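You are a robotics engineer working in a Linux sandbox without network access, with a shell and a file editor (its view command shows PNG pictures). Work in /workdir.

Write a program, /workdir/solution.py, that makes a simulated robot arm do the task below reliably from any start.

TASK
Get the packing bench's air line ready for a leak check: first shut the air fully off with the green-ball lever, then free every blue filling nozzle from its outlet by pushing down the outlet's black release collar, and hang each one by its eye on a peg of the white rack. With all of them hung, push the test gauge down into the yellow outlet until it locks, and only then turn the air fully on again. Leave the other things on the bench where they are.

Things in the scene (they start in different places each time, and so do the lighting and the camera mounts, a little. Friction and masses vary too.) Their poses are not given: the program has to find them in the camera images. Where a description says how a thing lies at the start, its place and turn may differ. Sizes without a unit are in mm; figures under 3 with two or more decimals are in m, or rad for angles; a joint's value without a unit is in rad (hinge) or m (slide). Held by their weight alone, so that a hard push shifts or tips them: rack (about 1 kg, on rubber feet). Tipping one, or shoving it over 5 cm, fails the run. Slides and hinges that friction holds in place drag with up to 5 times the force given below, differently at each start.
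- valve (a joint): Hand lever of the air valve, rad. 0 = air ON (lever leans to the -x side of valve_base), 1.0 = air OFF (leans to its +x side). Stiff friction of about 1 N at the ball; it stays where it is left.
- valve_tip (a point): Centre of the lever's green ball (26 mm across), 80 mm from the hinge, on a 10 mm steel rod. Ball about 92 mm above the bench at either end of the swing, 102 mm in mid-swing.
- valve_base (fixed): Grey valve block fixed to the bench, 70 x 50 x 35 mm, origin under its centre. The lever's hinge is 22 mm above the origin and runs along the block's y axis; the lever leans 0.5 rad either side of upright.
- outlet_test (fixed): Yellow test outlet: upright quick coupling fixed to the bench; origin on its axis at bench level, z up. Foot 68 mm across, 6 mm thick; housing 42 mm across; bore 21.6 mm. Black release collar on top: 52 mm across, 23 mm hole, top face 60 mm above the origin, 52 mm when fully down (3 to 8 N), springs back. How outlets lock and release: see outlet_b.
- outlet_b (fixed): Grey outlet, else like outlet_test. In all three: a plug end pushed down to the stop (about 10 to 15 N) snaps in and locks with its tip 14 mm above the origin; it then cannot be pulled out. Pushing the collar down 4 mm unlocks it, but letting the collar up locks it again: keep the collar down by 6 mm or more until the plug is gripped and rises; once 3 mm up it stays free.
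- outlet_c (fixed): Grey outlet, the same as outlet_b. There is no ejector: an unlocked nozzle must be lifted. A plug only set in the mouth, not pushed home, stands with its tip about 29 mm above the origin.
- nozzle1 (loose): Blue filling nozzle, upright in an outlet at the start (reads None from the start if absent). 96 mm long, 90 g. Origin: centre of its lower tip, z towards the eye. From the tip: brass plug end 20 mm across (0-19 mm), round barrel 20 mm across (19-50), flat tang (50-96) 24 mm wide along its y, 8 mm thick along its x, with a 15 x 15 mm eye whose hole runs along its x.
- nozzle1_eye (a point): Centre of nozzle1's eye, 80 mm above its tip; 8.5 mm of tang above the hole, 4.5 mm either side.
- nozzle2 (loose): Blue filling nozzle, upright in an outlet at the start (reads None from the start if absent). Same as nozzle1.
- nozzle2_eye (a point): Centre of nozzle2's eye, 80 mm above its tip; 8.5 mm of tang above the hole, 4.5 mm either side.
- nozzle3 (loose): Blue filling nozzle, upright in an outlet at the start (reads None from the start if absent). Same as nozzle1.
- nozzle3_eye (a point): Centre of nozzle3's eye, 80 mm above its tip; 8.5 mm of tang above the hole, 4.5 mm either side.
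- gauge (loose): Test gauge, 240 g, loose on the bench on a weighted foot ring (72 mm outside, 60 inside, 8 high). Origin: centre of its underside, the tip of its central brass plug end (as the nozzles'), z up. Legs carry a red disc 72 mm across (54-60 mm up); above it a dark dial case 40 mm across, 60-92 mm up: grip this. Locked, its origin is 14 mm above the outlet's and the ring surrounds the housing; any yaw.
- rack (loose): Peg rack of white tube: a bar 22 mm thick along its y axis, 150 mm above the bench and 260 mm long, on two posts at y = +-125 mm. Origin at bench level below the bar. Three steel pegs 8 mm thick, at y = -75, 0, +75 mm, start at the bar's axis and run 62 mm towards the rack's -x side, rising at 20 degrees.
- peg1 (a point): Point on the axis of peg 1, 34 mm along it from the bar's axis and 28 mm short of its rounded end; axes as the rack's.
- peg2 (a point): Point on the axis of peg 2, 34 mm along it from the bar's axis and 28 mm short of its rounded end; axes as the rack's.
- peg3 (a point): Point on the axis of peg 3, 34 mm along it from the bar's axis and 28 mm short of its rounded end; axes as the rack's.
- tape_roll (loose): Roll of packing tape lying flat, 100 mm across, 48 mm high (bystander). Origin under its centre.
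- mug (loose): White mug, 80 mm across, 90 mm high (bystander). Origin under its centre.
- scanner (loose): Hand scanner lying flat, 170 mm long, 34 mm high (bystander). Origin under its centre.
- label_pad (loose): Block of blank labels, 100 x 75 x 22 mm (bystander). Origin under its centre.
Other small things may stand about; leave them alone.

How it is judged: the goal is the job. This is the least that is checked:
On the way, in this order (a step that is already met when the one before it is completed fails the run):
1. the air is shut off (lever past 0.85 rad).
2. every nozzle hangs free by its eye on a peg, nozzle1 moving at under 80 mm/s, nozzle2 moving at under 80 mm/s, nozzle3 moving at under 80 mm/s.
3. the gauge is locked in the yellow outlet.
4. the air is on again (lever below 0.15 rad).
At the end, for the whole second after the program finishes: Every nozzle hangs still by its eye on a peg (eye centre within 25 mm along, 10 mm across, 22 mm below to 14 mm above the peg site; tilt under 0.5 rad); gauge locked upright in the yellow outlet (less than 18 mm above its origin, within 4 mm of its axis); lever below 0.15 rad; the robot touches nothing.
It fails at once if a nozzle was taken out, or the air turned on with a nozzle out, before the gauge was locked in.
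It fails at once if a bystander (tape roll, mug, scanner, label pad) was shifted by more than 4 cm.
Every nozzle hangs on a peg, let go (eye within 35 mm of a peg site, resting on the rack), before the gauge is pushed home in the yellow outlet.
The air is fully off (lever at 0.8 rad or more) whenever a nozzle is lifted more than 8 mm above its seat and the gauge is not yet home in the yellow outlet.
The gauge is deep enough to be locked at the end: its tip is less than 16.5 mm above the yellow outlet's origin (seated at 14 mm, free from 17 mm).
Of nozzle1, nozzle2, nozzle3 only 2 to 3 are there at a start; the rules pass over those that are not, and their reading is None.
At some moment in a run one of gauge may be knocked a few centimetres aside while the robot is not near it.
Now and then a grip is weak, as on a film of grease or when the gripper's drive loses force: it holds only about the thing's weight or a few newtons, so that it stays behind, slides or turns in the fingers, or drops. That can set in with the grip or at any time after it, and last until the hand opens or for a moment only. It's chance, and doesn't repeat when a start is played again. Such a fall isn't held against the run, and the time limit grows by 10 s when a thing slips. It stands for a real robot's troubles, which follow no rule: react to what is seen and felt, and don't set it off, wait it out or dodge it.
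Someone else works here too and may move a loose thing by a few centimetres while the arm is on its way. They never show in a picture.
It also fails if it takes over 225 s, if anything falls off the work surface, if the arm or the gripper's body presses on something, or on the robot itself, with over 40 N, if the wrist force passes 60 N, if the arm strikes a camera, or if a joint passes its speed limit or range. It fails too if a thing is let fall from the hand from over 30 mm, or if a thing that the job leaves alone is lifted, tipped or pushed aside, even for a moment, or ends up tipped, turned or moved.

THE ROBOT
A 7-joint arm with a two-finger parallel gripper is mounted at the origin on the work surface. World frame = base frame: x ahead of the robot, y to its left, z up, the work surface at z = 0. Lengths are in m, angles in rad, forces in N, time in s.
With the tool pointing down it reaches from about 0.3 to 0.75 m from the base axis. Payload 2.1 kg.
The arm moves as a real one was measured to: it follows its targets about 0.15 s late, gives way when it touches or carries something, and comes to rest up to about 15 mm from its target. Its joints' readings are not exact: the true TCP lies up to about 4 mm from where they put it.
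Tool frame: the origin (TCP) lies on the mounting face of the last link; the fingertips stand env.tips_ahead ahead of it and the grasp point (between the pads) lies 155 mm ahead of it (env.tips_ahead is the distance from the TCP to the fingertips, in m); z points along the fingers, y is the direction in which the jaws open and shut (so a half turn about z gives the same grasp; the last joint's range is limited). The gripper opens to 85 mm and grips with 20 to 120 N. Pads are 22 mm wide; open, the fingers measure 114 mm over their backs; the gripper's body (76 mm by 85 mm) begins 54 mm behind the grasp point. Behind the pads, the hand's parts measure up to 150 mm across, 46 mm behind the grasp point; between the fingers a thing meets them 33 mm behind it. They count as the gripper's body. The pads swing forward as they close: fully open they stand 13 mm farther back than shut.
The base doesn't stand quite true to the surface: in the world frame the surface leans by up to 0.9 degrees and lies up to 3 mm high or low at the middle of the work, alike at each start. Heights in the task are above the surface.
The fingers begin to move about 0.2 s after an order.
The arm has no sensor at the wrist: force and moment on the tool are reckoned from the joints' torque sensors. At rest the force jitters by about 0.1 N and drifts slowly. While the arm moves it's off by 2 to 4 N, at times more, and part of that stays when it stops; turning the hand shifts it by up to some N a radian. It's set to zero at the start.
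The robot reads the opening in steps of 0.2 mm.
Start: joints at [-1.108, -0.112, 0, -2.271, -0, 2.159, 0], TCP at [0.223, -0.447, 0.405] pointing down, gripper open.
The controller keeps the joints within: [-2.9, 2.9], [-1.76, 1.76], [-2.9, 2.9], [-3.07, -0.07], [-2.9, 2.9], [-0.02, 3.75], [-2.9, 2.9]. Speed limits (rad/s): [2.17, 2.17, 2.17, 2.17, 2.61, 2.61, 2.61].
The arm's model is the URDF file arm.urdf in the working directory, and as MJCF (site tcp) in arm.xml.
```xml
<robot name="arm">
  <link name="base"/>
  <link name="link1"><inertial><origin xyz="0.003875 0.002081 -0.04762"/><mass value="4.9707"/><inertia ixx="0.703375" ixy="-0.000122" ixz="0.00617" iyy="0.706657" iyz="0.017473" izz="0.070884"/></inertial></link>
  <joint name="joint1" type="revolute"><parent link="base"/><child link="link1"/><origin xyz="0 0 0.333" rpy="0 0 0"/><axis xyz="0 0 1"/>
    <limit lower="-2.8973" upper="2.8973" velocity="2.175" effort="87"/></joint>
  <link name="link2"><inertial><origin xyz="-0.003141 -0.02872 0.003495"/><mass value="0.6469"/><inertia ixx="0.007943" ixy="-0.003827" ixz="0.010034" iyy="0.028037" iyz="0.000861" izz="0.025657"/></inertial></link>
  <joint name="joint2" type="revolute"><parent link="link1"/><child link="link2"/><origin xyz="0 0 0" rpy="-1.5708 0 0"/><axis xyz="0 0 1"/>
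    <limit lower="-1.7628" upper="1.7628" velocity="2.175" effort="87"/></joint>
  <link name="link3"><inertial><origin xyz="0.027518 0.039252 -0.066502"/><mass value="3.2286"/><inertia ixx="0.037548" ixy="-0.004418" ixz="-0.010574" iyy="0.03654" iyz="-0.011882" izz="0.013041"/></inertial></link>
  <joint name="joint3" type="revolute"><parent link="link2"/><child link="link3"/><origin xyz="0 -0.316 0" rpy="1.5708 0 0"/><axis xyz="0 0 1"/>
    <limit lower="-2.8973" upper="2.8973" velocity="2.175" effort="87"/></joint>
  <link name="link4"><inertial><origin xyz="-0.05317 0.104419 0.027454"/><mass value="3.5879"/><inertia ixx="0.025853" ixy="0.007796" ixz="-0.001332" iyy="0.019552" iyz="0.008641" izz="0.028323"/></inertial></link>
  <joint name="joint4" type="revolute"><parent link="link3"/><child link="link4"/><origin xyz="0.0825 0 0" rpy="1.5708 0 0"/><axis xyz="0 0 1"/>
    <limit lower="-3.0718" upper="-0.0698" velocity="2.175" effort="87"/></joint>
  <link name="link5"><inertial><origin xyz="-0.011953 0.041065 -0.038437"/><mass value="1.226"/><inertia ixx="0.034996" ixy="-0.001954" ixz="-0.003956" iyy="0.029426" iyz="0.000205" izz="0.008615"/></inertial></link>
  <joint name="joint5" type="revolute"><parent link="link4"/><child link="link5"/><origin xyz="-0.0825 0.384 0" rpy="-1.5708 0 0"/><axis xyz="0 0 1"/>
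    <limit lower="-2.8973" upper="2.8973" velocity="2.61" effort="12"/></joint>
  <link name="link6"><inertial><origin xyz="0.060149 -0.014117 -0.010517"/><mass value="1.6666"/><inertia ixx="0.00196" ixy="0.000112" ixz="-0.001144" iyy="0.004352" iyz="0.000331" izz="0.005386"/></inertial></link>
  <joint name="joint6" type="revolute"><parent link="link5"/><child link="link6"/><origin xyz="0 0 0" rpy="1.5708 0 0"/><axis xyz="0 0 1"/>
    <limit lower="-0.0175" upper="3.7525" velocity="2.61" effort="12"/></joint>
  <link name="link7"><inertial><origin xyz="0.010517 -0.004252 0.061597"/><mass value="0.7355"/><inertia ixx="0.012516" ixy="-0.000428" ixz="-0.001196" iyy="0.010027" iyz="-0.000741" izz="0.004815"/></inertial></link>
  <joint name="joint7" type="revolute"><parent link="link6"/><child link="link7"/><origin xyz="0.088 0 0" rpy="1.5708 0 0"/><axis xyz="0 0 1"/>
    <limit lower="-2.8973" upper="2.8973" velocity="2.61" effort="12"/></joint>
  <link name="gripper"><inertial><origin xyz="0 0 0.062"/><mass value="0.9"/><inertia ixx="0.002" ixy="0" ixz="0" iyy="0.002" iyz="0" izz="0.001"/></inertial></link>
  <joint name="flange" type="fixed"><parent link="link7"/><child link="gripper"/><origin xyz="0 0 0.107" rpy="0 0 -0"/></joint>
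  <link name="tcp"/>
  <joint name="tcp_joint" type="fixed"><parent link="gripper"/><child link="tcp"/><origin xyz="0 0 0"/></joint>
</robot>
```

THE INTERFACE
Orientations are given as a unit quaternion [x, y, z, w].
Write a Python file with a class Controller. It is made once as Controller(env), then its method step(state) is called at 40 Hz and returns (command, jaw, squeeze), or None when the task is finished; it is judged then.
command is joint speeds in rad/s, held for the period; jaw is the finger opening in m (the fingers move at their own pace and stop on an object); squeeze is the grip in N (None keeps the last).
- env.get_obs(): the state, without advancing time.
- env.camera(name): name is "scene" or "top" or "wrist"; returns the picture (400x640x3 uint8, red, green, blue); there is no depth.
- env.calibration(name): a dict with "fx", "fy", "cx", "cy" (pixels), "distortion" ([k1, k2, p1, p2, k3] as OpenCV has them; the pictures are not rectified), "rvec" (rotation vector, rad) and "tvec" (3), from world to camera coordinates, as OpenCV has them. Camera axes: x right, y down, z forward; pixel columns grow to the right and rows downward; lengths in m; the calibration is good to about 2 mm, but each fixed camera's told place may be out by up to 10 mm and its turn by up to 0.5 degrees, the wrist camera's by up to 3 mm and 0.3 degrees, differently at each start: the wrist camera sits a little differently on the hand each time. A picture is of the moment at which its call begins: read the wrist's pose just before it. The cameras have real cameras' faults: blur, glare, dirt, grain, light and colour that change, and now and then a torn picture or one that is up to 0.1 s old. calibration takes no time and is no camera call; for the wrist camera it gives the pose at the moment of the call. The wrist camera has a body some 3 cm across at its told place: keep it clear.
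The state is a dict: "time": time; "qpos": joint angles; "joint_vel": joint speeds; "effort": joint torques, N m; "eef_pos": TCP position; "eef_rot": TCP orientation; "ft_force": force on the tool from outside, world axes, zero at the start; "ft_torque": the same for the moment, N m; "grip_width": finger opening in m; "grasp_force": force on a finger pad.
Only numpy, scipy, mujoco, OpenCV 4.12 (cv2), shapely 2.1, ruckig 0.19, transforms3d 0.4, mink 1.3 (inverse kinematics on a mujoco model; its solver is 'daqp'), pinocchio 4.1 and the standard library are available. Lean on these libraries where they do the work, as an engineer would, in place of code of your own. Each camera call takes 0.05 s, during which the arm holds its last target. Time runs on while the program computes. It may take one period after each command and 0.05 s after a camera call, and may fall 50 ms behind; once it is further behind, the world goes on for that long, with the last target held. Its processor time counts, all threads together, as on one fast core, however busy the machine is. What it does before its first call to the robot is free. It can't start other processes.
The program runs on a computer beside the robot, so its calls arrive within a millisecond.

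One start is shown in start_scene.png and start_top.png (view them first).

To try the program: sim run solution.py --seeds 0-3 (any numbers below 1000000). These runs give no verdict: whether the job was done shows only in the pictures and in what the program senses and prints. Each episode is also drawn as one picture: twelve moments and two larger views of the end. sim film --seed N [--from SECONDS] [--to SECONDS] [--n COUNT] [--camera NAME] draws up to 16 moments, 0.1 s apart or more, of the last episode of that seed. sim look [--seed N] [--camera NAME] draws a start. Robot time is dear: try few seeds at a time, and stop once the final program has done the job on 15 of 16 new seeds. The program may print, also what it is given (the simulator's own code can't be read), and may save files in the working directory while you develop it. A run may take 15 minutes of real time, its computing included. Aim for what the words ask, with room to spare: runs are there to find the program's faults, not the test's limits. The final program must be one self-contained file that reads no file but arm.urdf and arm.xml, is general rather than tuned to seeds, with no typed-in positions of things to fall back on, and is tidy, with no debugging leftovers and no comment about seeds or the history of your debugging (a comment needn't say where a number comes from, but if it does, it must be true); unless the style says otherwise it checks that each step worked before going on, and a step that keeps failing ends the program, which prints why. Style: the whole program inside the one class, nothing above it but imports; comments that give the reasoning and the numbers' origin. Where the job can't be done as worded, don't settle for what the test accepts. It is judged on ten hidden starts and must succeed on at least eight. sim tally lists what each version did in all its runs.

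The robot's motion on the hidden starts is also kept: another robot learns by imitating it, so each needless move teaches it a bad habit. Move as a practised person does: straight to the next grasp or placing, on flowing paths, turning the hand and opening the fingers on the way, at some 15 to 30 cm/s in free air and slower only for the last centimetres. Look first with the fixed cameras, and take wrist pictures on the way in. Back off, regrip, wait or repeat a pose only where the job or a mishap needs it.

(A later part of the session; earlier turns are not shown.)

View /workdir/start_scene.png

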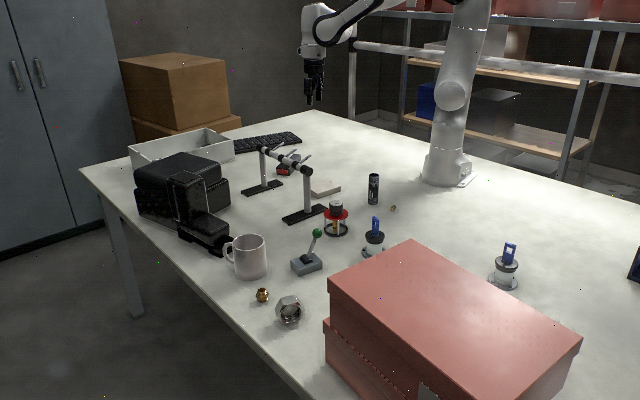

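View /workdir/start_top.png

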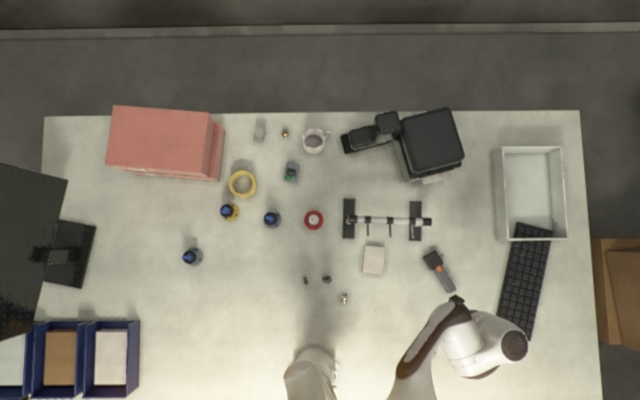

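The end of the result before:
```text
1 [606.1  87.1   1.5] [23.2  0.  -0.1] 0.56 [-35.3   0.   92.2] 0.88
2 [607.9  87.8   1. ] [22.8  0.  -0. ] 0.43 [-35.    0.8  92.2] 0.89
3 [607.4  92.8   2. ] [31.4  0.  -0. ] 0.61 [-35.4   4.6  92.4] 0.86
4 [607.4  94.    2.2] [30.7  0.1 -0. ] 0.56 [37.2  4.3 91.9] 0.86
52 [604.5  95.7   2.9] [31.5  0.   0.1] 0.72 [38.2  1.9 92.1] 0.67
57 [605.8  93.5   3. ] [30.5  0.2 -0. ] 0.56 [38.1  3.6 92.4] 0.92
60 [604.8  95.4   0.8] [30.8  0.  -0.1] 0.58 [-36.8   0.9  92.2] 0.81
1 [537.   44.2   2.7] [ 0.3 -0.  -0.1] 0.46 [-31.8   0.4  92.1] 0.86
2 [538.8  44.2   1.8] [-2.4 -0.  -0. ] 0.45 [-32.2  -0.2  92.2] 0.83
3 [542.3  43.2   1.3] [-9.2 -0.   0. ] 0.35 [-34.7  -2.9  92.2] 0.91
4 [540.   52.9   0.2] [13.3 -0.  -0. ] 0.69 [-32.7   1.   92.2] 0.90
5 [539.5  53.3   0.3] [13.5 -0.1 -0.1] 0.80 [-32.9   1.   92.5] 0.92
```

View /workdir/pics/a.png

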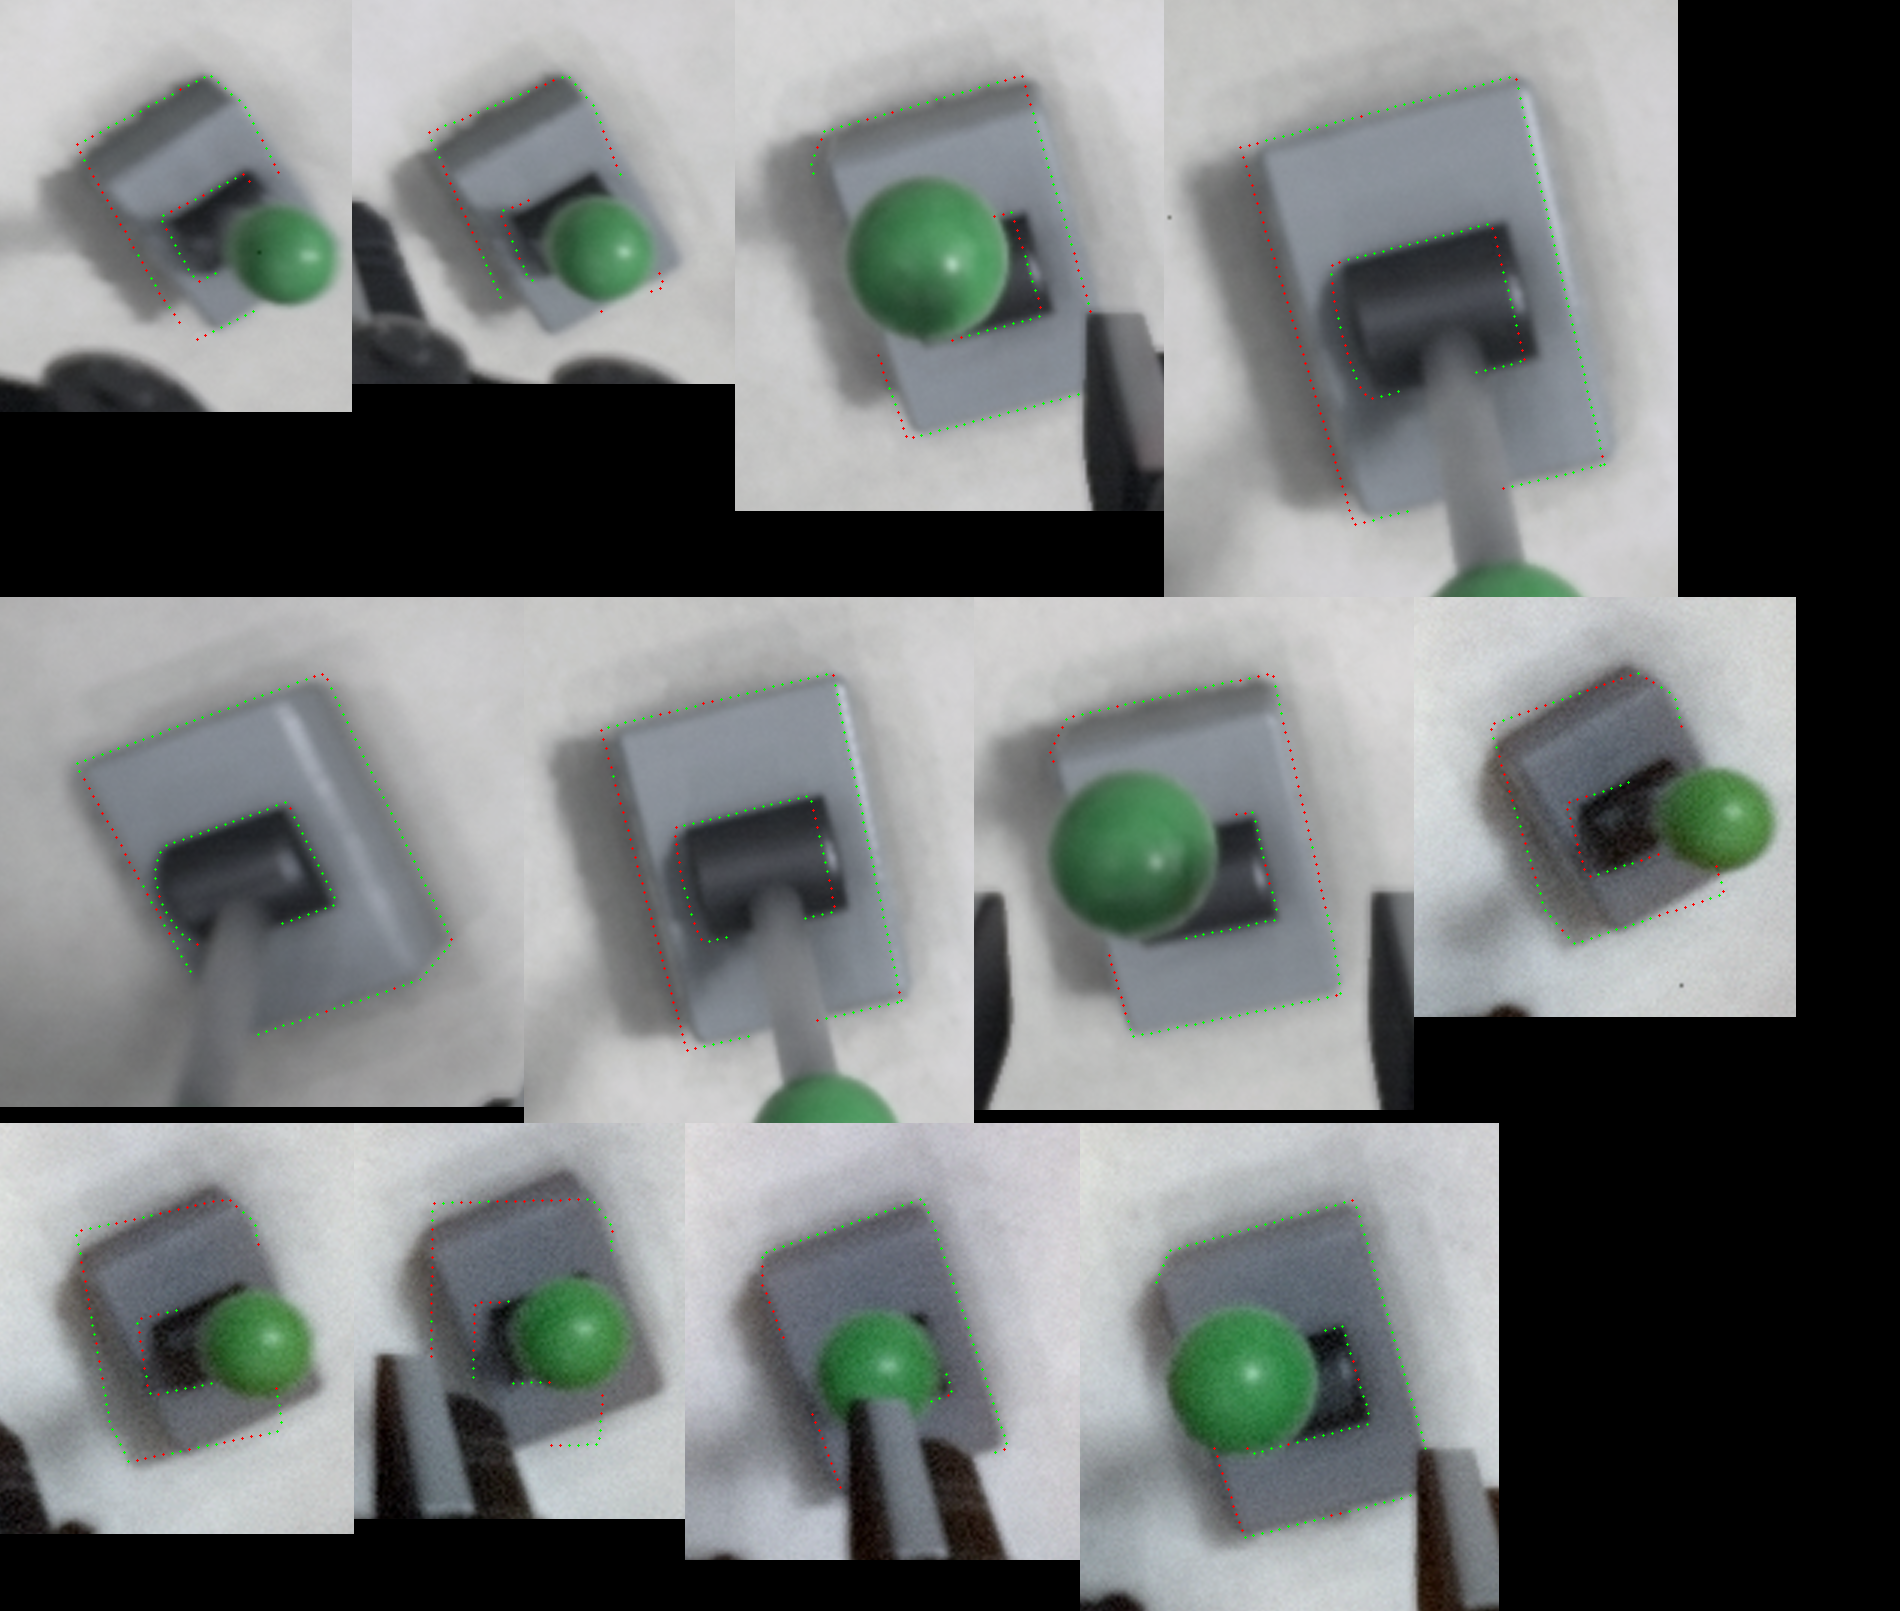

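```bash
cd /workdir; cat > dev/t6.py <<'E'
from off import *
d=load(0);d1=load(1)
def shape(a):
    b=c.ball_at(a);hub=c.rod((0,-14.3,23.5),(0,14.3,23.5),12.3);hub=hub[hub[:,2]>.023]
    return [(9,c.box((-34,34),(-23.5,23.5),(23,24))),(c.DARK,hub),(c.HIDE,c.rod(b*.15+np.array([0,0,22*.85]),b,6,8)),(c.HIDE,c.ball(b,15))]
for tint in ((-1,0,1),(-1,0,.9),(-1,0,.8)):
  c.TINT[9]=tint;L=[];print(tint)
  for dd,n,a,p,y in [(d,n,a,(604,94,1),.3) for n,a in((1,.05),(2,.05),(3,.05),(4,1),(52,1),(57,1),(60,0))]+[(d1,n,.05,(545,52,1),0) for n in range(1,6)]:
    v=dd['pics'][n];b=np.array(p)/1e3+c.turn(y)@c.ball_at(a)/1e3;S=[(c.GREEN,c.ball(0,12.4))];R=np.eye(3);_,b,_=drain(c.search(v,S,[(R,b)],40));g=drain(c.fit(v,S,R,b,[.01,.01,.0005,1e-3,1e-3,1e-3]))
    S=shape(a)
    R,p,sc=drain(c.search(v,S,[(R,g.p-R@c.ball_at(a)/1e3) for R in[c.turn(y+k*.12) for k in range(-6,7)]],6));f=drain(c.fit(v,S,R,p,[.005,.005,.002,.005,.005,.1],(5,3,2.5)));L.append(draw(v,f))
    print(n,f.p*1e3,eul(f.R),'%.2f'%f.good,f.R.T@(g.p-f.p)*1e3,'%.2f'%g.good)
  if tint[2]==.9:sheet(L,'pics/a.png')
disc=lambda r,a,b:c.rod((0,0,a),(0,0,b),r)
N=[(c.YELLOW,disc(9.7,7,19)),(c.BLUE,disc(9.7,19,50))]+[(c.BLUE,c.box((-3.9,3.9),y,z)) for y,z in [((-11.6,11.6),(50,72.3)),((-11.6,-7.8),(50,95.8)),((7.8,11.6),(50,95.8)),((-11.6,11.6),(87.7,95.8))]]
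for n in(12,13,15,17,18,24,26,28,29,30):
    v=d['pics'][n].from_tool;v.mask=v.mask*0
    f=drain(c.fit(v,N,c.DOWN,np.array([0,0,.2114]),(.004,.002,.004,.02,.04,.04),(10,8,5,3,2.5)));print(n,(f.p+f.R@c.EYE)*1e3,eul(f.R@c.DOWN),'%.2f'%f.good)
E
python3 dev/t6.py
```

```text
(-1, 0, 1)
1 [604.6  89.8   2.3] [28.7 -0.   0. ] 0.45 [-36.3   0.2  92.6] 0.88
2 [605.8  91.4   2.7] [30.8 -0.   0. ] 0.50 [-35.9   1.7  92.3] 0.89
3 [605.3  95.5   2.9] [30.4 -0.  -0. ] 0.50 [-35.3   0.8  92.3] 0.86
4 [605.9  96.2   4.9] [30.8  0.1  0. ] 0.47 [37.7  1.4 88.4] 0.85
52 [605.5  94.8   1.6] [31.  0. -0.] 0.43 [38.4  1.8 91.5] 0.71
57 [604.5  96.    4.4] [31.  0. -0.] 0.51 [39.   0.5 89.2] 0.92
60 [603.6  96.2   2.2] [30.5 -0.  -0. ] 0.43 [-36.2  -0.5  91. ] 0.82
1 [536.6  47.9   1.2] [13.8 -0.   0. ] 0.35 [-31.5   4.2  93.8] 0.86
2 [535.9  49.6   1.1] [11.5 -0.  -0. ] 0.29 [-29.9   1.8  93.8] 0.83
3 [537.5  49.7   0.6] [11.1  0.  -0. ] 0.23 [-31.1   1.8  94.3] 0.88
4 [538.1  51.4   1.2] [11.1 -0.  -0. ] 0.26 [-31.7   0.9  93.8] 0.90
5 [537.8  53.2   2.2] [12.3  0.   0. ] 0.38 [-32.1   0.5  93. ] 0.94
(-1, 0, 0.9)
1 [605.4  90.1   1.5] [28.1  0.   0. ] 0.42 [-37.2  -0.1  93.4] 0.88
2 [606.2  92.    2.2] [30.9  0.   0. ] 0.44 [-36.6   1.5  92.8] 0.89
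3 [604.9  95.4   3.8] [30.1 -0.1 -0.1] 0.47 [-34.8   0.5  91.4] 0.86
4 [605.7  96.1   5.3] [30.9  0.1  0. ] 0.45 [38.   1.4 87.9] 0.85
52 [605.4  95.    2. ] [31.4  0.   0. ] 0.42 [38.5  1.4 91. ] 0.71
57 [604.2  95.6   6.3] [30.9  0.   0. ] 0.52 [39.5  0.6 87.2] 0.92
60 [603.4  96.1   2.8] [30.7 -0.1 -0. ] 0.43 [-35.9  -0.4  90.4] 0.82
1 [536.8  49.2   0.8] [11.7  0.   0. ] 0.36 [-32.2   1.8  94.2] 0.86
2 [537.2  49.8   1.3] [11.7 -0.  -0. ] 0.29 [-31.2   1.9  93.7] 0.83
3 [537.9  49.7   1.6] [10.8 -0.  -0. ] 0.23 [-31.4   1.8  93.4] 0.88
4 [539.7  54.2   1.4] [18.8  0.  -0. ] 0.25 [-33.7   3.   93.7] 0.90
5 [537.4  53.6   3.4] [12.3 -0.1 -0. ] 0.40 [-31.7   0.1  91.7] 0.94
(-1, 0, 0.8)
1 [605.6  90.4   1.2] [27.9  0.1  0. ] 0.43 [-37.6  -0.3  93.8] 0.88
2 [606.3  92.4   1.8] [30.8  0.   0. ] 0.39 [-36.9   1.1  93.2] 0.89
3 [605.5  95.9   3. ] [30.2 -0.1 -0. ] 0.45 [-35.5   0.4  92.2] 0.86
4 [606.3  95.6   4.3] [31.4 -0.   0. ] 0.38 [37.9  1.8 88.9] 0.85
52 [604.9  95.4   3.1] [32.  0. -0.] 0.41 [38.6  0.4 90. ] 0.71
57 [605.   95.2   4. ] [32.1 -0.   0. ] 0.42 [39.1  0.7 89.5] 0.92
60 [603.3  96.1   2.9] [30.8 -0.1 -0. ] 0.44 [-35.8  -0.4  90.3] 0.82
1 [536.7  49.2   0.8] [11.7  0.1  0. ] 0.47 [-32.1   1.7  94.1] 0.86
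2 [537.5  49.9   1.2] [11.7  0.  -0. ] 0.35 [-31.6   1.9  93.8] 0.83
3 [539.6  49.4   0.9] [10.5  0.  -0. ] 0.28 [-33.1   2.2  94. ] 0.88
4 [539.7  54.1   1.3] [17.5  0.  -0. ] 0.28 [-33.7   2.4  93.7] 0.90
5 [537.6  54.3   3.5] [13.4 -0.1 -0. ] 0.43 [-32.1  -0.   91.7] 0.94
12 [ -2.4   0.5 132.2] [-0.4  1.1  1.6] 0.63
13 [ -1.4   0.6 133.2] [1.9 0.7 1.7] 0.55
15 [ -1.1   0.6 133.7] [1.2 0.5 1.7] 0.43
17 [ -1.2   0.5 133.4] [0.2 0.7 1.6] 0.52
18 [ -1.8   0.4 132.3] [0.4 1.  1.5] 0.50
24 [ -2.1   0.7 133.3] [-0.7 -0.1  2.1] 0.47
26 [ -1.7   0.8 134.6] [-0.8  0.1  2.5] 0.46
28 [ -2.1   0.7 133.9] [-0.7  0.4  2.6] 0.49
29 [ -1.3   0.8 134.9] [-1.5  0.1  2.5] 0.51
30 [ -2.3   0.7 133.6] [-0.2  0.4  2.5] 0.50
```

```bash
cd /workdir; python3 - <<'E'
s=open('solution.py').read()
def cut(a,b,new):
    global s
    i=s.index(a);j=s.index(b,i);s=s[:i]+new+s[j:]
def rep(a,b,n=1):
    global s
    assert s.count(a)>=1,a
    s=s.replace(a,b)
rep('''    PERIOD = 0.025
''','''    class Slip(Exception):
        """The held thing has left the fingers."""

    PERIOD = 0.025
''')
cut("    HIDE, WHITE,","    PEG_RISE",'''    HIDE, WHITE, DARK, STEEL, SLATE, BLUE, RED, GREEN, YELLOW = range(1, 10)
    TINT = {WHITE: (.33, .34, .33), DARK: (-.33, -.34, -.33), STEEL: (-.33, -.34, -.33), SLATE: (-1.5, 0, 1.5),
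            BLUE: (-.6, -.4, 1), RED: (1, -.5, -.5), GREEN: (-.6, 1, -.4), YELLOW: (.5, .5, -1)}

    # Directions in which the hand may be told to yield.
    FIRM, UPRIGHT, LEVEL, ALL_WAYS = np.eye(3)[:0], np.eye(3)[2:], np.eye(3)[:2], np.eye(3)

''')
rep("self.strokes, self.lead = [], 0.","self.strokes, self.arrival, self.lead = [], 0., 0.")
rep("        self.soft = np.zeros(3)\n","        self.soft = self.FIRM\n")
rep("self.mount, self.squint = np.zeros(3), np.zeros(3)","self.mount, self.lens = np.zeros(3), np.zeros(6)")
rep('''            next(self.job)
''','''            if self.held and state['grip_width'] < self.held.width - 0.006:
                self.held = None
                self.job.throw(self.Slip())
            else:
                next(self.job)
''')
cut("    def turn_valve","    # ---------------------------------------------------------------- paths",'''    def turn_valve(self, angle):
        """Grip the ball and lead it along its arc to the stop."""
        ball = self.lever
        for _ in range(self.TRIES):
            self.jaw, self.squeeze = 0.044, 25.
            lean = self.clearest([(0, 0, roll) for roll in (0, .2, -.2, .4, -.4)], ball,
                                 lambda turn: [self.at_ball(a, turn) for a in (0, .5, 1)])
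            grip = lambda rise=0.: self.at_ball(ball.angle, lean, rise)
            if not (yield from self.close_in(ball, lambda: grip(0.036))):
                raise self.Failure('the wrist camera does not show the green ball')
            yield from self.descend(ball, grip)
            yield from self.wait_until(self.arrival - 0.2)
            hinge = ball.p - self.swing(ball.angle)
            if (yield from self.close_on(0.025)):
                # Aim a little past the stop: the arm is soft and lags under the lever's drag.
                sign, ahead = np.sign(angle - ball.angle), self.turn(ball.yaw)[:, 0]
                start, middle, end = (self.at_ball(a, lean) for a in np.linspace(ball.angle, angle + 0.08 * sign, 3))
                in_hand = lambda: self.lever_angle(ball.p + self.pose()[:3] - start[:3] - hinge)
                self.soft, rest = self.turn(ball.yaw).T[1:], self.force.copy()
                self.stroke(end, 0.11, bulge=(middle - (start + end) / 2)[2])
                yield from self.wait_for(lambda: sign * (in_hand() - angle) > -0.005 or self.state['grip_width'] < 0.015
                                         or sign * (rest - self.force) @ ahead > 14, self.arrival - self.now + 0.5)
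                ball.angle = in_hand()
                ball.p = hinge + self.swing(ball.angle)
                self.relax()
            yield from self.let_go(0.044)
            self.stroke(grip(0.065), 0.16)
            yield from self.wait(0.35)
            self.blur(ball, 0.02, 0)
            for _ in range(self.TRIES):
                if (yield from self.look(ball)):
                    ball.angle = self.lever_angle(ball.p - hinge)
                    if abs(ball.angle - angle) < 0.1:
                        self.say(f'air {"off" if angle else "on"}, lever at {ball.angle:.2f} rad')
                        return
                    break
            self.say('the lever is not at its stop')
        raise self.Failure('the lever would not go to its stop')

    def swing(self, angle):
        """From the valve's origin to its ball."""
        return self.turn(self.lever.yaw) @ self.ball_at(angle) / 1000

    def lever_angle(self, swing):
        return float(np.clip(0.5 + np.arcsin(np.clip(swing @ self.turn(self.lever.yaw)[:, 0] / 0.08, -1, 1)), 0, 1))

    def at_ball(self, angle, turn, rise=0.):
        """Hand pose with the fingertips 12 mm past the ball's centre when the lever is at this angle."""
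        angles = np.add(turn, (self.lever.yaw, 0, 0))
        centre = self.lever.p - self.swing(self.lever.angle) + self.swing(angle)
        return np.r_[centre + self.turn(*angles)[:, 2] * (rise - 0.012), angles]

    def move_nozzle(self, outlet):
        for _ in range(self.TRIES):
            try:
                if (yield from self.free_nozzle(outlet)):
                    yield from self.hang_nozzle()
                if not outlet.full:
                    return
            except self.Slip:
                self.say('the nozzle slipped')
                self.brake()
                yield from self.let_go(0.034)
                if not outlet.full:
                    yield from self.wait(1.5)
                    yield from self.wrist_view()
                    raise self.Failure('lost a nozzle')
        raise self.Failure('a nozzle would not come out of its outlet')

    def free_nozzle(self, outlet):
        """Press the collar with the fingertips astride the tang, shut them on its edges and lift.

        Gripping the edges leaves the eye open between the fingers, ready for the peg.
        """
        self.jaw, self.squeeze = 0.034, 40.
        above = lambda height: np.r_[outlet.p + outlet.R[:, 2] * height, self.yaw(outlet.R), 0, 0]
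        if not (yield from self.close_in(outlet, lambda: above(outlet.seat + 0.115))):
            self.say('no nozzle there after all')
            outlet.full = False
            return False
        yield from self.descend(outlet, lambda: above(outlet.seat + 0.039))
        rest = self.force[2]
        if (yield from self.wait_for(lambda: self.force[2] - rest > 12, self.arrival - self.now - 0.3)):
            self.say('the fingers met something above the collar')
            self.relax()
            return False
        if outlet.seat < 0.02:
            # The collar's spring takes up to 8 N.
            self.soft, self.push[2] = self.UPRIGHT, -10
            yield from self.wait_until(self.arrival + 0.1)
            if not (yield from self.wait_for(lambda: self.force[2] - rest > 8 and self.speed() < 0.003, 0.6)):
                self.push[2] = -16
                yield from self.wait(0.3)
            self.say(f'collar down {(above(0.060)[2] - self.pose()[2]) * 1000:.1f} mm, {self.force[2] - rest:.1f} N')
        else:
            yield from self.wait_until(self.arrival)
        if (yield from self.close_on(0.024)):
            # With the collar down, 38 mm of the nozzle stick out past the fingertips.
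            self.take(self.NOZZLE, self.DOWN, self.tip + (0, 0, 0.038))
            self.relax()
            self.soft = self.LEVEL
            self.stroke(np.r_[(outlet.p + outlet.R[:, 2] * 0.125), self.goal[3:]], 0.12)
            if not (yield from self.wait_for(lambda: self.force[2] - rest < -14, self.arrival - self.now - 0.5)):
                yield from self.check_hold()
                self.soft, outlet.full = self.FIRM, False
                return True
        self.say('the nozzle is still locked')
        self.relax()
        yield from self.let_go(0.034)
        return False

    def hang_nozzle(self):
        peg = self.choose_peg()
        for _ in range(self.TRIES):
            # The camera only sees the pegs from above, so the path arcs over and comes down before one.
            # The nozzle leans with the peg's rise, which opens the eye from 3 to 6 mm of play.
            before = lambda tilt=0.26: self.on_peg(peg, 0.088, tilt)
            if not (yield from self.close_in(self.rack, lambda: before(0) + (0, 0, 0.09, 0, 0, 0))):
                raise self.Failure('the wrist camera does not show the rack')
            yield from self.descend(self.rack, before, 0.12)
            yield from self.check_hold()
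            self.stroke(before(), least=0.4)
            yield from self.wait_until(self.arrival - 0.3)
            self.stroke(self.on_peg(peg, 0.046, 0.26), 0.05)
            yield from self.wait(0.4)
            # About 3.5 N at the peg would start to tip the rack.
            rest, ahead = self.force.copy(), self.rack.R[:, 0]
            blocked = yield from self.wait_for(lambda: (rest - self.force) @ ahead > 2.5, self.arrival - self.now - 0.35)
            if not blocked:
                self.stroke(self.on_peg(peg, 0.034, 0.08, sag=0.001), duration=0.7)
                yield from self.wait_until(self.arrival - 0.25)
                blocked = (yield from self.check_hold()) > 0.006
            if not blocked:
                break
            self.say('the eye missed the peg')
            self.relax()
            self.stroke(before(), 0.08)
            yield from self.wait_until(self.arrival - 0.1)
        else:
            raise self.Failure('the eye would not go over the peg')
        yield from self.let_go(0.042)
        self.stroke(self.goal + (0, 0, 0.085, 0, 0, 0), 0.18)
        yield from self.wait_until(self.arrival - 0.5)
        if not (yield from self.hangs_on(peg)):
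            raise self.Failure('nozzle not on the peg')
        self.hung.append(peg)
        self.say('nozzle hung')

    def choose_peg(self):
        """Fill from the far side, so that the hung nozzles do not hide the rack on the way in."""
        pegs = [-0.075, 0., 0.075][-(len(self.hung) + len(self.full_outlets()) + 1):]
        return next(peg for peg in pegs if peg not in self.hung)

    def hangs_on(self, peg):
        """Whether a wrist picture shows a nozzle hanging from this peg."""
        R = self.rack.R @ self.turn(0, 0.1)
        poses = [(R, self.rack.p + self.rack.R @ ((0, peg, 0.147) + along * self.PEG_AXIS) - R @ self.EYE)
                 for along in (0.018, 0.034)]
        for _ in range(self.TRIES):
            view = yield from self.wrist_view()
            R, p = yield from self.search(view, self.NOZZLE, poses, 24)
            fit = R is not None and (yield from self.fit(view, self.NOZZLE, R, p, [.004] * 3 + [.1] * 3))
            if fit and fit.by_paint.get(self.BLUE, 0) > 0.35:
                return True
        return False

    def on_peg(self, peg, along, tilt, sag=0.):
        """Hand pose that puts the held nozzle's eye on a peg's axis, its top tilted to the bar."""
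        eye = self.rack.p + self.rack.R @ ((0, peg, 0.15 - sag) + along * self.PEG_AXIS)
        up = self.DOWN @ self.held.R[:, 2]
        return self.carrying(self.EYE, eye, (self.yaw(self.rack.R), tilt - np.arctan2(up[0], up[2]), 0))

    def carrying(self, point, place, angles):
        """Hand pose with these angles that puts a point of the held thing at a place."""
        offset = self.held.p + self.held.R @ point - self.tip
        return np.r_[place - self.turn(*angles) @ self.DOWN @ offset, angles]

    def fit_gauge(self):
        for _ in range(self.TRIES):
            try:
                if (yield from self.take_gauge()):
                    yield from self.plug_gauge()
                    return
            except self.Slip:
                self.say('the gauge slipped')
                self.brake()
                yield from self.let_go(0.062)
                if self.gauge.lifted:
                    yield from self.wait(1.5)
                    yield from self.wrist_view()
                    raise self.Failure('lost the gauge')
        raise self.Failure('the gauge would not lock in the yellow outlet')

    def take_gauge(self):
        gauge = self.gauge
        self.jaw, self.squeeze = 0.062, 60.
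        at = lambda turn, rise=0.: np.r_[gauge.p + gauge.R[:, 2] * (0.066 + rise), turn]
        turn = self.clearest([(a, 0, 0) for a in (0, .4, -.4, .8, -.8, 1.2, -1.2)], gauge, lambda t: [at(t)])
        if not (yield from self.close_in(gauge, lambda: at(turn, 0.05))):
            return False
        yield from self.descend(gauge, lambda: at(turn))
        yield from self.wait_until(self.arrival - 0.2)
        if (yield from self.close_on(0.039)):
            R, p = self.in_tool(gauge.R, gauge.p)
            self.take(self.GAUGE, R, p * (1, 0, 1))
            self.push[2] = 2.4  # its weight
            self.stroke(self.goal + (0, 0, 0.06, 0, 0, 0), 0.14)
            yield from self.wait_until(self.arrival - 0.55)
            yield from self.check_hold()
            gauge.lifted = True
            return True
        yield from self.let_go(0.062)
        return False

    def plug_gauge(self):
        outlet = self.test_outlet
        turn = self.goal[3:]
        at = lambda height: self.carrying(np.zeros(3), outlet.p + outlet.R[:, 2] * height, turn)
        height = lambda: self.pose()[2] - at(0.)[2]
        if not (yield from self.close_in(outlet, lambda: at(0.088))):
            raise self.Failure('the wrist camera does not show the yellow outlet')
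        yield from self.check_hold()
        self.stroke(at(0.088), least=0.35)
        self.stroke(at(0.028), 0.05)
        rest = self.force[2]
        yield from self.wait_for(lambda: height() < 0.062, 2.)
        self.soft = self.LEVEL
        yield from self.wait_for(lambda: height() < 0.035, 2.)
        self.stroke(at(0.014), duration=0.6)
        self.soft, self.push[2] = self.ALL_WAYS, -18
        yield from self.wait_until(self.arrival + 0.1)
        yield from self.wait_for(lambda: self.speed() < 0.003, 1.)
        self.say(f'gauge at {height() * 1000:.1f} mm, {self.force[2] - rest:.1f} N')
        yield from self.check_hold()
        self.relax()
        yield from self.let_go(0.056)
        self.gauge.p = outlet.p + (0, 0, 0.014)

    # ---------------------------------------------------------------- shared steps

    def close_in(self, thing, goal):
        """Travel to goal(), steering by pictures of the thing; false if they do not show it.

        Returns as the hand starts to slow down, so that the next stroke can take over.
        """
        self.travel(goal())
        self.blur(thing, 0.0015, 0.004)
        seen = missed = due = 0
        while missed < 6:
            left = self.arrival - self.now
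            if seen >= 2 and left < 0.62:
                to_go = np.abs(self.goal - self.reference(np.array([self.now + 0.2]))[0])
                if left < 0.45 and to_go[:2].max() < 0.003 and to_go[3:].max() < 0.06:
                    return True
            elif self.now >= due and (left < 0.62 or left < 1.7 and self.in_sight(thing)):
                due = self.now + 0.22
                if (yield from self.look(thing)):
                    seen += 1
                    self.stroke(goal(), 0.15, least=max(0.4, self.arrival - self.now - 0.35))
                elif left < 0.62:
                    missed += 1
                continue
            yield
        return seen > 0

    def descend(self, thing, goal, speed=0.09):
        """Start the last stretch to goal(), and trim it by one more picture."""
        self.stroke(goal(), speed)
        yield from self.wait(0.15)
        if (yield from self.look(thing)):
            self.stroke(goal(), least=0.5)

    def close_on(self, width):
        """Shut the fingers; true if they stop on something of about this width."""
        self.jaw = 0.
        yield from self.wait(0.25)
        yield from self.wait_for(lambda: self.state['grip_width'] < width - 0.008 or self.state['grip_width'] < width + 0.004
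                                 and self.state['grasp_force'] > 0.6 * self.squeeze, 0.6)
        self.say(f"grip {self.state['grip_width'] * 1000:.1f} mm {self.state['grasp_force']:.0f} N")
        return abs(self.state['grip_width'] - width) < 0.005

    def take(self, shape, R, p):
        self.held = Record(shape=shape, R=R, p=p, width=self.state['grip_width'])

    def let_go(self, opening):
        self.jaw, self.held = opening, None
        self.push[:] = 0
        yield from self.wait_for(lambda: self.state['grip_width'] > opening - 0.008, 1.)
        self.soft = self.FIRM

    def check_hold(self):
        """Measure where the held thing sits in the hand. Returns how far it has shifted."""
        held = self.held
        nozzle = held.shape is self.NOZZLE
        view = yield from self.wrist_view(bare=True)
        spread = (.003, .001, .0007, .01, .02, .01) if nozzle else (.003, .002, .003, .002, .002, .001)
        fit = yield from self.fit(view.from_tool, held.shape, held.R, held.p, spread, (10, 6, 3, 2.5))
        if not fit:
            return 0
        point = self.EYE if nozzle else np.zeros(3)
        shift = fit.p + fit.R @ point - held.p - held.R @ point
        self.say(f'hold {np.round((fit.p + fit.R @ point) * 1000, 1)} {np.round(shift * 1000, 1)} {fit.good:.2f}')
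        if fit.good > 0.3:
            held.R, held.p = fit.R, fit.p
        return np.linalg.norm(shift)

    def wait(self, seconds):
        yield from self.wait_until(self.now + seconds)

    def wait_until(self, time):
        while self.now < time:
            yield

    def wait_for(self, condition, seconds):
        end = self.now + seconds
        while not condition():
            if self.now >= end:
                return False
            yield
        return True

''')
cut("    @property\n    def arrival","    @staticmethod\n    def progress","")
rep('''        return np.linalg.norm(change * (1, 1, 1, .05, .05, .05))
''','''        self.arrival = max(self.arrival, self.now + delay + duration)
''')
rep(" to those under way. Returns its size."," to those under way.")
rep('''        self.base, self.strokes = self.pose(), []
        self.push[:] = 0
''','''        self.base, self.strokes, self.arrival = self.pose(), [], self.now
        self.push[:] = self.integral[:] = 0

    def brake(self):
        """Give up the strokes under way for the second half of one that is now at its top speed."""
        before, now = self.reference(self.now - np.array([0.01, 0]))
        change = (now - before) / 0.01 * 0.3
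        self.base, self.strokes, self.arrival = now - change / 2, [], self.now
        self.stroke(now + change / 2, duration=0.6, delay=-0.3)
''')
rep("max(across - sink + 0.3, 0)","max(across - sink + 0.45, 0)")
rep("top = max(floor.max() + 0.01, start[2], goal[2] + 0.025)","top = max(floor.max() + 0.008, start[2], goal[2] + 0.025)")
rep('''        if but is not self.valve:
            balls.append(chain(self.valve, (0, 0, .022), self.ball_at(self.valve.angle) / 1000, .013))
''','''        if but is not self.lever:
            balls.append(chain(self.lever, (0, 0, 0), -self.swing(self.lever.angle), .013))
''')
rep("self.held.drop if self.held else 0.","0.\n        if self.held:\n            drop = max(self.held.p[2] - self.tip[2], 0)")
rep("taken to be up to 105 mm high","taken to be up to 100 mm high");rep("0.105 + drop) + 0.018","0.1 + drop) + 0.016")
rep("J[:3][self.soft > 0].T)","J[:3].T @ self.soft.T)");rep("J[:3][self.soft > 0] @ give, J[:3][self.soft > 0])","self.soft @ J[:3] @ give, self.soft @ J[:3])")
rep("Along the world axes marked soft there","Along the soft directions there")
rep("-45 * dt, 45 * dt)","-40 * dt, 80 * dt)")
cut("        tang = [(self.BLUE","        self.COLLAR",'''        tang = lambda w, hole: [(self.BLUE, self.box((-3.8, 3.8), y, z)) for y, z in (
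            ((-w, w), (50, 72.3)), ((-w, -hole), (50, 95.8)), ((hole, w), (50, 95.8)), ((-w, w), (87.7, 95.8)))]
        self.NOZZLE = [(self.YELLOW, disc(9.7, 7, 19)), (self.BLUE, disc(9.7, 19, 50))] + tang(11.5, 7.8)
        self.STANDING = tang(11.7, 7.8)
        self.BALL = [(self.GREEN, self.ball(0, 12.4))]
''')
cut("        if thing is self.valve:\n            ball","        if thing is self.rack:","        if thing is self.lever:\n            return self.BALL\n")
rep("return self.COLLAR + self.SEATED * thing.full + self.YELLOW_FOOT * (thing is self.test_outlet)","""nozzle = [(paint, part + (0, 0, thing.seat)) for paint, part in self.STANDING if thing.full]
        if thing.full:
            nozzle.append((self.HIDE, self.rod((0, 0, 60), (0, 0, 50 + thing.seat * 1000), 11.5, 12)))
        return self.COLLAR + nozzle + self.YELLOW_FOOT * (thing is self.test_outlet)""")
cut("        # The squint turns","        view.from_tool",'''        # The lens errors leave the fingertips' image in place, since the mount was calibrated on it.
        squint, slant, zoom = self.lens[:3], self.lens[3:5], self.lens[5]
        tip = view.R @ (p + R @ (self.tip + self.mount)) + view.t
        view.K[:2, 2] += np.diag(view.K)[:2] * slant
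        view.K[[0, 1], [0, 1]] *= 1 + zoom
        local_R = view.R @ R @ Rotation.from_rotvec(squint).as_matrix().T
        local_t = tip + tip[2] * np.r_[-slant, zoom] - local_R @ self.tip
''')
rep('''        cover = [part for _, part in hand]
        if self.held and not bare:
''','''        # Seen from the camera, a held nozzle's edges lie right beside the fingers.
        cover = [] if bare and self.held.shape is self.NOZZLE else [part for _, part in hand]
        if self.held and not bare:
''')
rep("        self.view = view\n","")
rep("        return best\n","        return best[:2]\n")
rep("; the best pose, shifted level, and its score.","; returns the best pose, shifted level to match.")
rep("paint >= self.BLUE","paint >= self.SLATE")
cut("    def add_thing","    @staticmethod\n    def correct",'''    def add_thing(self, name, place, yaw, yaw_spread, height, **more):
        """Enter a thing in the Kalman filter.

        The state starts with what all share: the wrist camera's turn (3), principal point (2) and
        focal length (1), the bench's height and lean (3), and the top camera's shift (2). Each thing
        adds its place and turn (6) and the error of its apparent size (1), which a single picture
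        mistakes for distance.
        """
        if not self.things:
            self.covariance = np.diag(np.square([.004, .004, .004, .008, .008, .005, .003, .009, .009, .012, .012]))
            self.bench = np.zeros(5)
        n = len(self.covariance)
        link = np.zeros((7, 5))
        link[2, :3] = 1, place[1], 0.5 - place[0]
        link[3, 1] = link[4, 2] = link[0, 3] = link[1, 4] = 1
        grow = np.vstack([np.eye(n), np.zeros((7, n))])
        grow[n:, 6:11] = link
        self.covariance = grow @ self.covariance @ grow.T
        self.covariance[n:, n:] += np.diag(np.square([.006, .006, .0012, .003, .003, yaw_spread, .008]))
        thing = Record(name=name, R=self.turn(yaw), p=np.r_[place[:2], 0], size=0., height=height,
                       index=slice(n, n + 7), **more)
        self.correct(thing, link @ self.bench)
        self.things.append(thing)
        return thing

''')
cut("        shape, loose = self.shape","        # Neighbouring edge",'''        shape, loose = self.shape(thing), thing is self.rack or thing is self.gauge
        doubt = np.sqrt(np.diag(self.covariance)[thing.index])
        camera = -view.R.T @ view.t
        # A picture may be up to 0.1 s old, which smears what it says along the hand's motion.
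        smear = -view.twist[:3] - np.cross(view.twist[3:], thing.p - view.tip)
        reach = max(3 * doubt[:2].max() + 0.1 * np.linalg.norm(smear) + 0.006, 0.05 * loose)
        span = min(reach * view.K[0, 0] / np.linalg.norm(thing.p + (0, 0, thing.height) - camera), 100)
        paints = {paint for paint, _ in shape}
        turned = thing is self.rack or self.BLUE in paints
        yaw_step = 0.06 if thing is self.rack else 0.26
        count = int(min(2.5 * doubt[5], 1.6) / yaw_step) * turned
        poses = [(self.turn(k * yaw_step) @ thing.R, thing.p) for k in range(-count, count + 1)]
        R, p = yield from self.search(view, shape, poses, span)
        fit = R is not None and (yield from self.fit(view, shape, R, p, [.01, .01, .005, .01, .01, .2 if turned else .001]))
        main = next(paint for paint in (self.BLUE, self.YELLOW, self.RED, self.GREEN, self.DARK) if paint in paints)
        if not fit or fit.good < 0.35 or fit.by_paint.get(main, 0) < 0.45:
            return False
        self.update(thing, view, fit, smear)
        if thing is self.lever and len(thing.sightings) < 5:
            yield from self.sight_valve(view, fit)
        elif self.BLUE in paints and abs(self.yaw(thing.R) - 0.2) > np.pi / 2 + 0.1:
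            thing.R = thing.R @ self.turn(np.pi)  # the same grasp with less turning
        return True

    def sight_valve(self, view, ball):
        """Find the block beside the ball, and from it the lever's direction and angle.

        The block's top is bluish, unlike its shadow, but faintly, so the median of all sightings counts.
        """
        lever = self.lever
        at, hub = self.ball_at(lever.angle), self.rod((0, -14.3, 23.5), (0, 14.3, 23.5), 12.3)
        shape = [(self.SLATE, self.box((-34, 34), (-23.5, 23.5), (23, 24))), (self.DARK, hub[hub[:, 2] > 0.023]),
                 (self.HIDE, self.rod(0.15 * at + (0, 0, 19), at, 6, 8)), (self.HIDE, self.ball(at, 15))]
        centre = self.on_level(view, self.project(view, ball.p), lever.p[2])
        count = 4 if len(lever.sightings) >= 2 else 7
        turns = [self.turn(lever.yaw + 0.12 * k) for k in range(-count, count + 1)]
        R, p = yield from self.search(view, shape, [(R, centre - R @ at / 1000) for R in turns], 8)
        fit = R is not None and (yield from self.fit(view, shape, R, p, (.005, .005, .002, .005, .005, .1), (5, 3, 2.5)))
        if fit and fit.good > 0.2:
            lever.sightings.append(self.yaw(fit.R))
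            lever.yaw = np.median(lever.sightings)
            lever.angle += (self.lever_angle(centre - fit.p) - lever.angle) / len(lever.sightings)

    def update(self, thing, view, fit, smear):
        """The Kalman filter's update with a fitted pose."""
''')
rep("ray = fit.centre - camera","ray = fit.centre + view.R.T @ view.t")
rep("""        play = 0.002 if thing is self.valve else 0.0003
        noise = np.diag(np.square([play] * 3 + [3 * play] * 3)) + np.outer(stale, stale)
        noise[:3, :3] += np.outer(ray, ray) * (0.02 if thing is self.valve else 0.003) ** 2
""","""        noise = np.diag(np.square([0.0003] * 3 + [0.002] * 3)) + np.outer(stale, stale)
        noise[:3, :3] += np.outer(ray, ray) * (0.02 if thing is self.lever else 0.004) ** 2
""")
rep("        for last in (False, True):","        J[:3, 3:6] = view.R.T * (1, 1, -1) * ((fit.centre - view.tip) @ view.R[2])\n        for last in (False, True):")
cut("        self.squint = self.squint + change","    # ---------------------------------------------------------------- the top",'''        self.lens = self.lens + change[:6]
        self.bench = self.bench + change[6:11]
        for other in self.things:
            self.correct(other, change[other.index])

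''')
rep("0.07, 0.16, self.DARK)","0.07, 0.16)");rep("0, 0.01, 0.06, self.RED)","0, 0.001, 0.06, lifted=False)")
rep("self.valve = self.add_thing('valve', blocks[best], yaws[best], 0.3, 0.06, self.GREEN, angle=0.)","self.lever = self.add_thing('lever', ball, 0, 0.001, 0., angle=0.04, sightings=[])\n        self.lever.yaw, self.lever.p[2] = yaws[best], 0.093")
rep("self.beyond(self.valve.p, 0.05)","self.beyond(blocks[best], 0.05)")
rep("0.07, self.DARK, full=False)","0.07, full=False, seat=0.014)");rep("0.07, self.BLUE, full=True)","0.07, full=True, seat=0.014)")
rep("self.test_outlet.full, self.test_outlet.paint = True, self.BLUE","self.test_outlet.full = True")
open('solution.py','w').write(s)
s=open('dev/wrap.py').read()
s=s.replace("v.squint=s.squint.copy();","").replace("squint=s.squint.copy(),shared=s.shared.copy()","squint=s.lens.copy(),shared=s.bench.copy()").replace("t=st['time'],pose","t=s.now,pose").replace("st['time']>150","st['time']>130")
s=s.replace("ok=yield from super().look(thing,*a,**k)","k0=len(s.FITS); ok=yield from super().look(thing,*a,**k)").replace("ok=ok,","ok=ok,fit=s.FITS[k0].fit if len(s.FITS)>k0 else None,")
open('dev/wrap.py','w').write(s)
s=open('dev/rep.py').read()
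s=s.replace("f=F.get(k.n);f=f and f.fit;","f=k.fit;").replace("F[f.n]=f","F.setdefault(f.n,[]).append(f)").replace("""f=F.get(n)
    if f and f.fit:
        for u""","""
    for f in [f for f in F.get(n,[]) if f.fit]:
        for u""")
open('dev/rep.py','w').write(s)
E
dev/go.sh 1-4
```

```text
seed 1: ran (7.44 s, 0.19 s of it while the program computed)
  peaks (forces smoothed over 0.04 s; joint_speed as a share of its limit): {'wrist_N': 12.6, 'joint_speed': 0.32}
  printed:
      0.1 s  2 nozzles seen
      4.1 s  grip 24.2 mm 28 N
      6.1 s  air off, lever at 1.00 rad
    Traceback (most recent call last):
      File "/workdir/dev/cur.py", line 1174, in step
        try: r=super().step(st)
               ~~~~~~~~~~~~^^^^
      File "/workdir/dev/cur.py", line 82, in step
        next(self.job)
        ~~~~^^^^^^^^^^
      File "/workdir/dev/cur.py", line 105, in run
        yield from self.move_nozzle(outlet)
      File "/workdir/dev/cur.py", line 169, in move_nozzle
        if (yield from self.free_nozzle(outlet)):
            ^^^^^^^^^^^^^^^^^^^^^^^^^^^^^^^^^^^
      File "/workdir/dev/cur.py", line 190, in free_nozzle
        if not (yield from self.close_in(outlet, lambda: above(outlet.seat + 0.115))):
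                ^^^^^^^^^^^^^^^^^^^^^^^^^^^^^^^^^^^^^^^^^^^^^^^^^^^^^^^^^^^^^^^^^^^^
      File "/workdir/dev/cur.py", line 359, in close_in
        self.travel(goal())
        ~~~~~~~~~~~^^^^^^^^
      File "/workdir/dev/cur.py", line 512, in travel
        self.stroke(goal, duration=sink, delay=delay + later)
                                                       ^^^^^
    UnboundLocalError: cannot access local variable 'later' where it is not associated with a value
    
    dump 31681
seed 2: ran (7.92 s, 0.17 s of it while the program computed)
  peaks (forces smoothed over 0.04 s; joint_speed as a share of its limit): {'wrist_N': 10.09, 'joint_speed': 0.31}
  printed:
      0.1 s  2 nozzles seen
      4.5 s  grip 24.2 mm 28 N
      6.6 s  air off, lever at 0.98 rad
    Traceback (most recent call last):
      File "/workdir/dev/cur.py", line 1174, in step
        try: r=super().step(st)
               ~~~~~~~~~~~~^^^^
      File "/workdir/dev/cur.py", line 82, in step
        next(self.job)
        ~~~~^^^^^^^^^^
      File "/workdir/dev/cur.py", line 105, in run
        yield from self.move_nozzle(outlet)
      File "/workdir/dev/cur.py", line 169, in move_nozzle
        if (yield from self.free_nozzle(outlet)):
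            ^^^^^^^^^^^^^^^^^^^^^^^^^^^^^^^^^^^
      File "/workdir/dev/cur.py", line 190, in free_nozzle
        if not (yield from self.close_in(outlet, lambda: above(outlet.seat + 0.115))):
                ^^^^^^^^^^^^^^^^^^^^^^^^^^^^^^^^^^^^^^^^^^^^^^^^^^^^^^^^^^^^^^^^^^^^
      File "/workdir/dev/cur.py", line 359, in close_in
        self.travel(goal())
        ~~~~~~~~~~~^^^^^^^^
      File "/workdir/dev/cur.py", line 512, in travel
        self.stroke(goal, duration=sink, delay=delay + later)
                                                       ^^^^^
    UnboundLocalError: cannot access local variable 'later' where it is not associated with a value
    
    dump 31683
seed 3: ran (7.56 s, 0.18 s of it while the program computed)
  peaks (forces smoothed over 0.04 s; joint_speed as a share of its limit): {'wrist_N': 10.22, 'joint_speed': 0.29}; upsets: ['rack was moved 25 mm at 1.7 s']
  printed:
      0.1 s  2 nozzles seen
      4.3 s  grip 24.2 mm 28 N
      6.2 s  air off, lever at 0.99 rad
    Traceback (most recent call last):
      File "/workdir/dev/cur.py", line 1174, in step
        try: r=super().step(st)
               ~~~~~~~~~~~~^^^^
      File "/workdir/dev/cur.py", line 82, in step
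        next(self.job)
        ~~~~^^^^^^^^^^
      File "/workdir/dev/cur.py", line 105, in run
        yield from self.move_nozzle(outlet)
      File "/workdir/dev/cur.py", line 169, in move_nozzle
        if (yield from self.free_nozzle(outlet)):
            ^^^^^^^^^^^^^^^^^^^^^^^^^^^^^^^^^^^
      File "/workdir/dev/cur.py", line 190, in free_nozzle
        if not (yield from self.close_in(outlet, lambda: above(outlet.seat + 0.115))):
                ^^^^^^^^^^^^^^^^^^^^^^^^^^^^^^^^^^^^^^^^^^^^^^^^^^^^^^^^^^^^^^^^^^^^
      File "/workdir/dev/cur.py", line 359, in close_in
        self.travel(goal())
        ~~~~~~~~~~~^^^^^^^^
      File "/workdir/dev/cur.py", line 512, in travel
        self.stroke(goal, duration=sink, delay=delay + later)
                                                       ^^^^^
    UnboundLocalError: cannot access local variable 'later' where it is not associated with a value
    
    dump 31682
seed 4: ran (7.55 s, 0.17 s of it while the program computed)
  peaks (forces smoothed over 0.04 s; joint_speed as a share of its limit): {'wrist_N': 12.78, 'joint_speed': 0.34}
  printed:
      0.1 s  3 nozzles seen
      4.2 s  grip 24.2 mm 28 N
      6.2 s  air off, lever at 1.00 rad
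    Traceback (most recent call last):
      File "/workdir/dev/cur.py", line 1174, in step
        try: r=super().step(st)
               ~~~~~~~~~~~~^^^^
      File "/workdir/dev/cur.py", line 82, in step
        next(self.job)
        ~~~~^^^^^^^^^^
      File "/workdir/dev/cur.py", line 105, in run
        yield from self.move_nozzle(outlet)
      File "/workdir/dev/cur.py", line 169, in move_nozzle
        if (yield from self.free_nozzle(outlet)):
            ^^^^^^^^^^^^^^^^^^^^^^^^^^^^^^^^^^^
      File "/workdir/dev/cur.py", line 190, in free_nozzle
        if not (yield from self.close_in(outlet, lambda: above(outlet.seat + 0.115))):
                ^^^^^^^^^^^^^^^^^^^^^^^^^^^^^^^^^^^^^^^^^^^^^^^^^^^^^^^^^^^^^^^^^^^^
      File "/workdir/dev/cur.py", line 359, in close_in
        self.travel(goal())
        ~~~~~~~~~~~^^^^^^^^
      File "/workdir/dev/cur.py", line 512, in travel
        self.stroke(goal, duration=sink, delay=delay + later)
                                                       ^^^^^
    UnboundLocalError: cannot access local variable 'later' where it is not associated with a value
    
    dump 31684
seed 1 drawn, picture: /workdir/pics/film_45_1.png
seed 2 drawn, picture: /workdir/pics/film_45_2.png
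seed 3 drawn, picture: /workdir/pics/film_45_3.png
seed 4 drawn, picture: /workdir/pics/film_45_4.png
4 run
```

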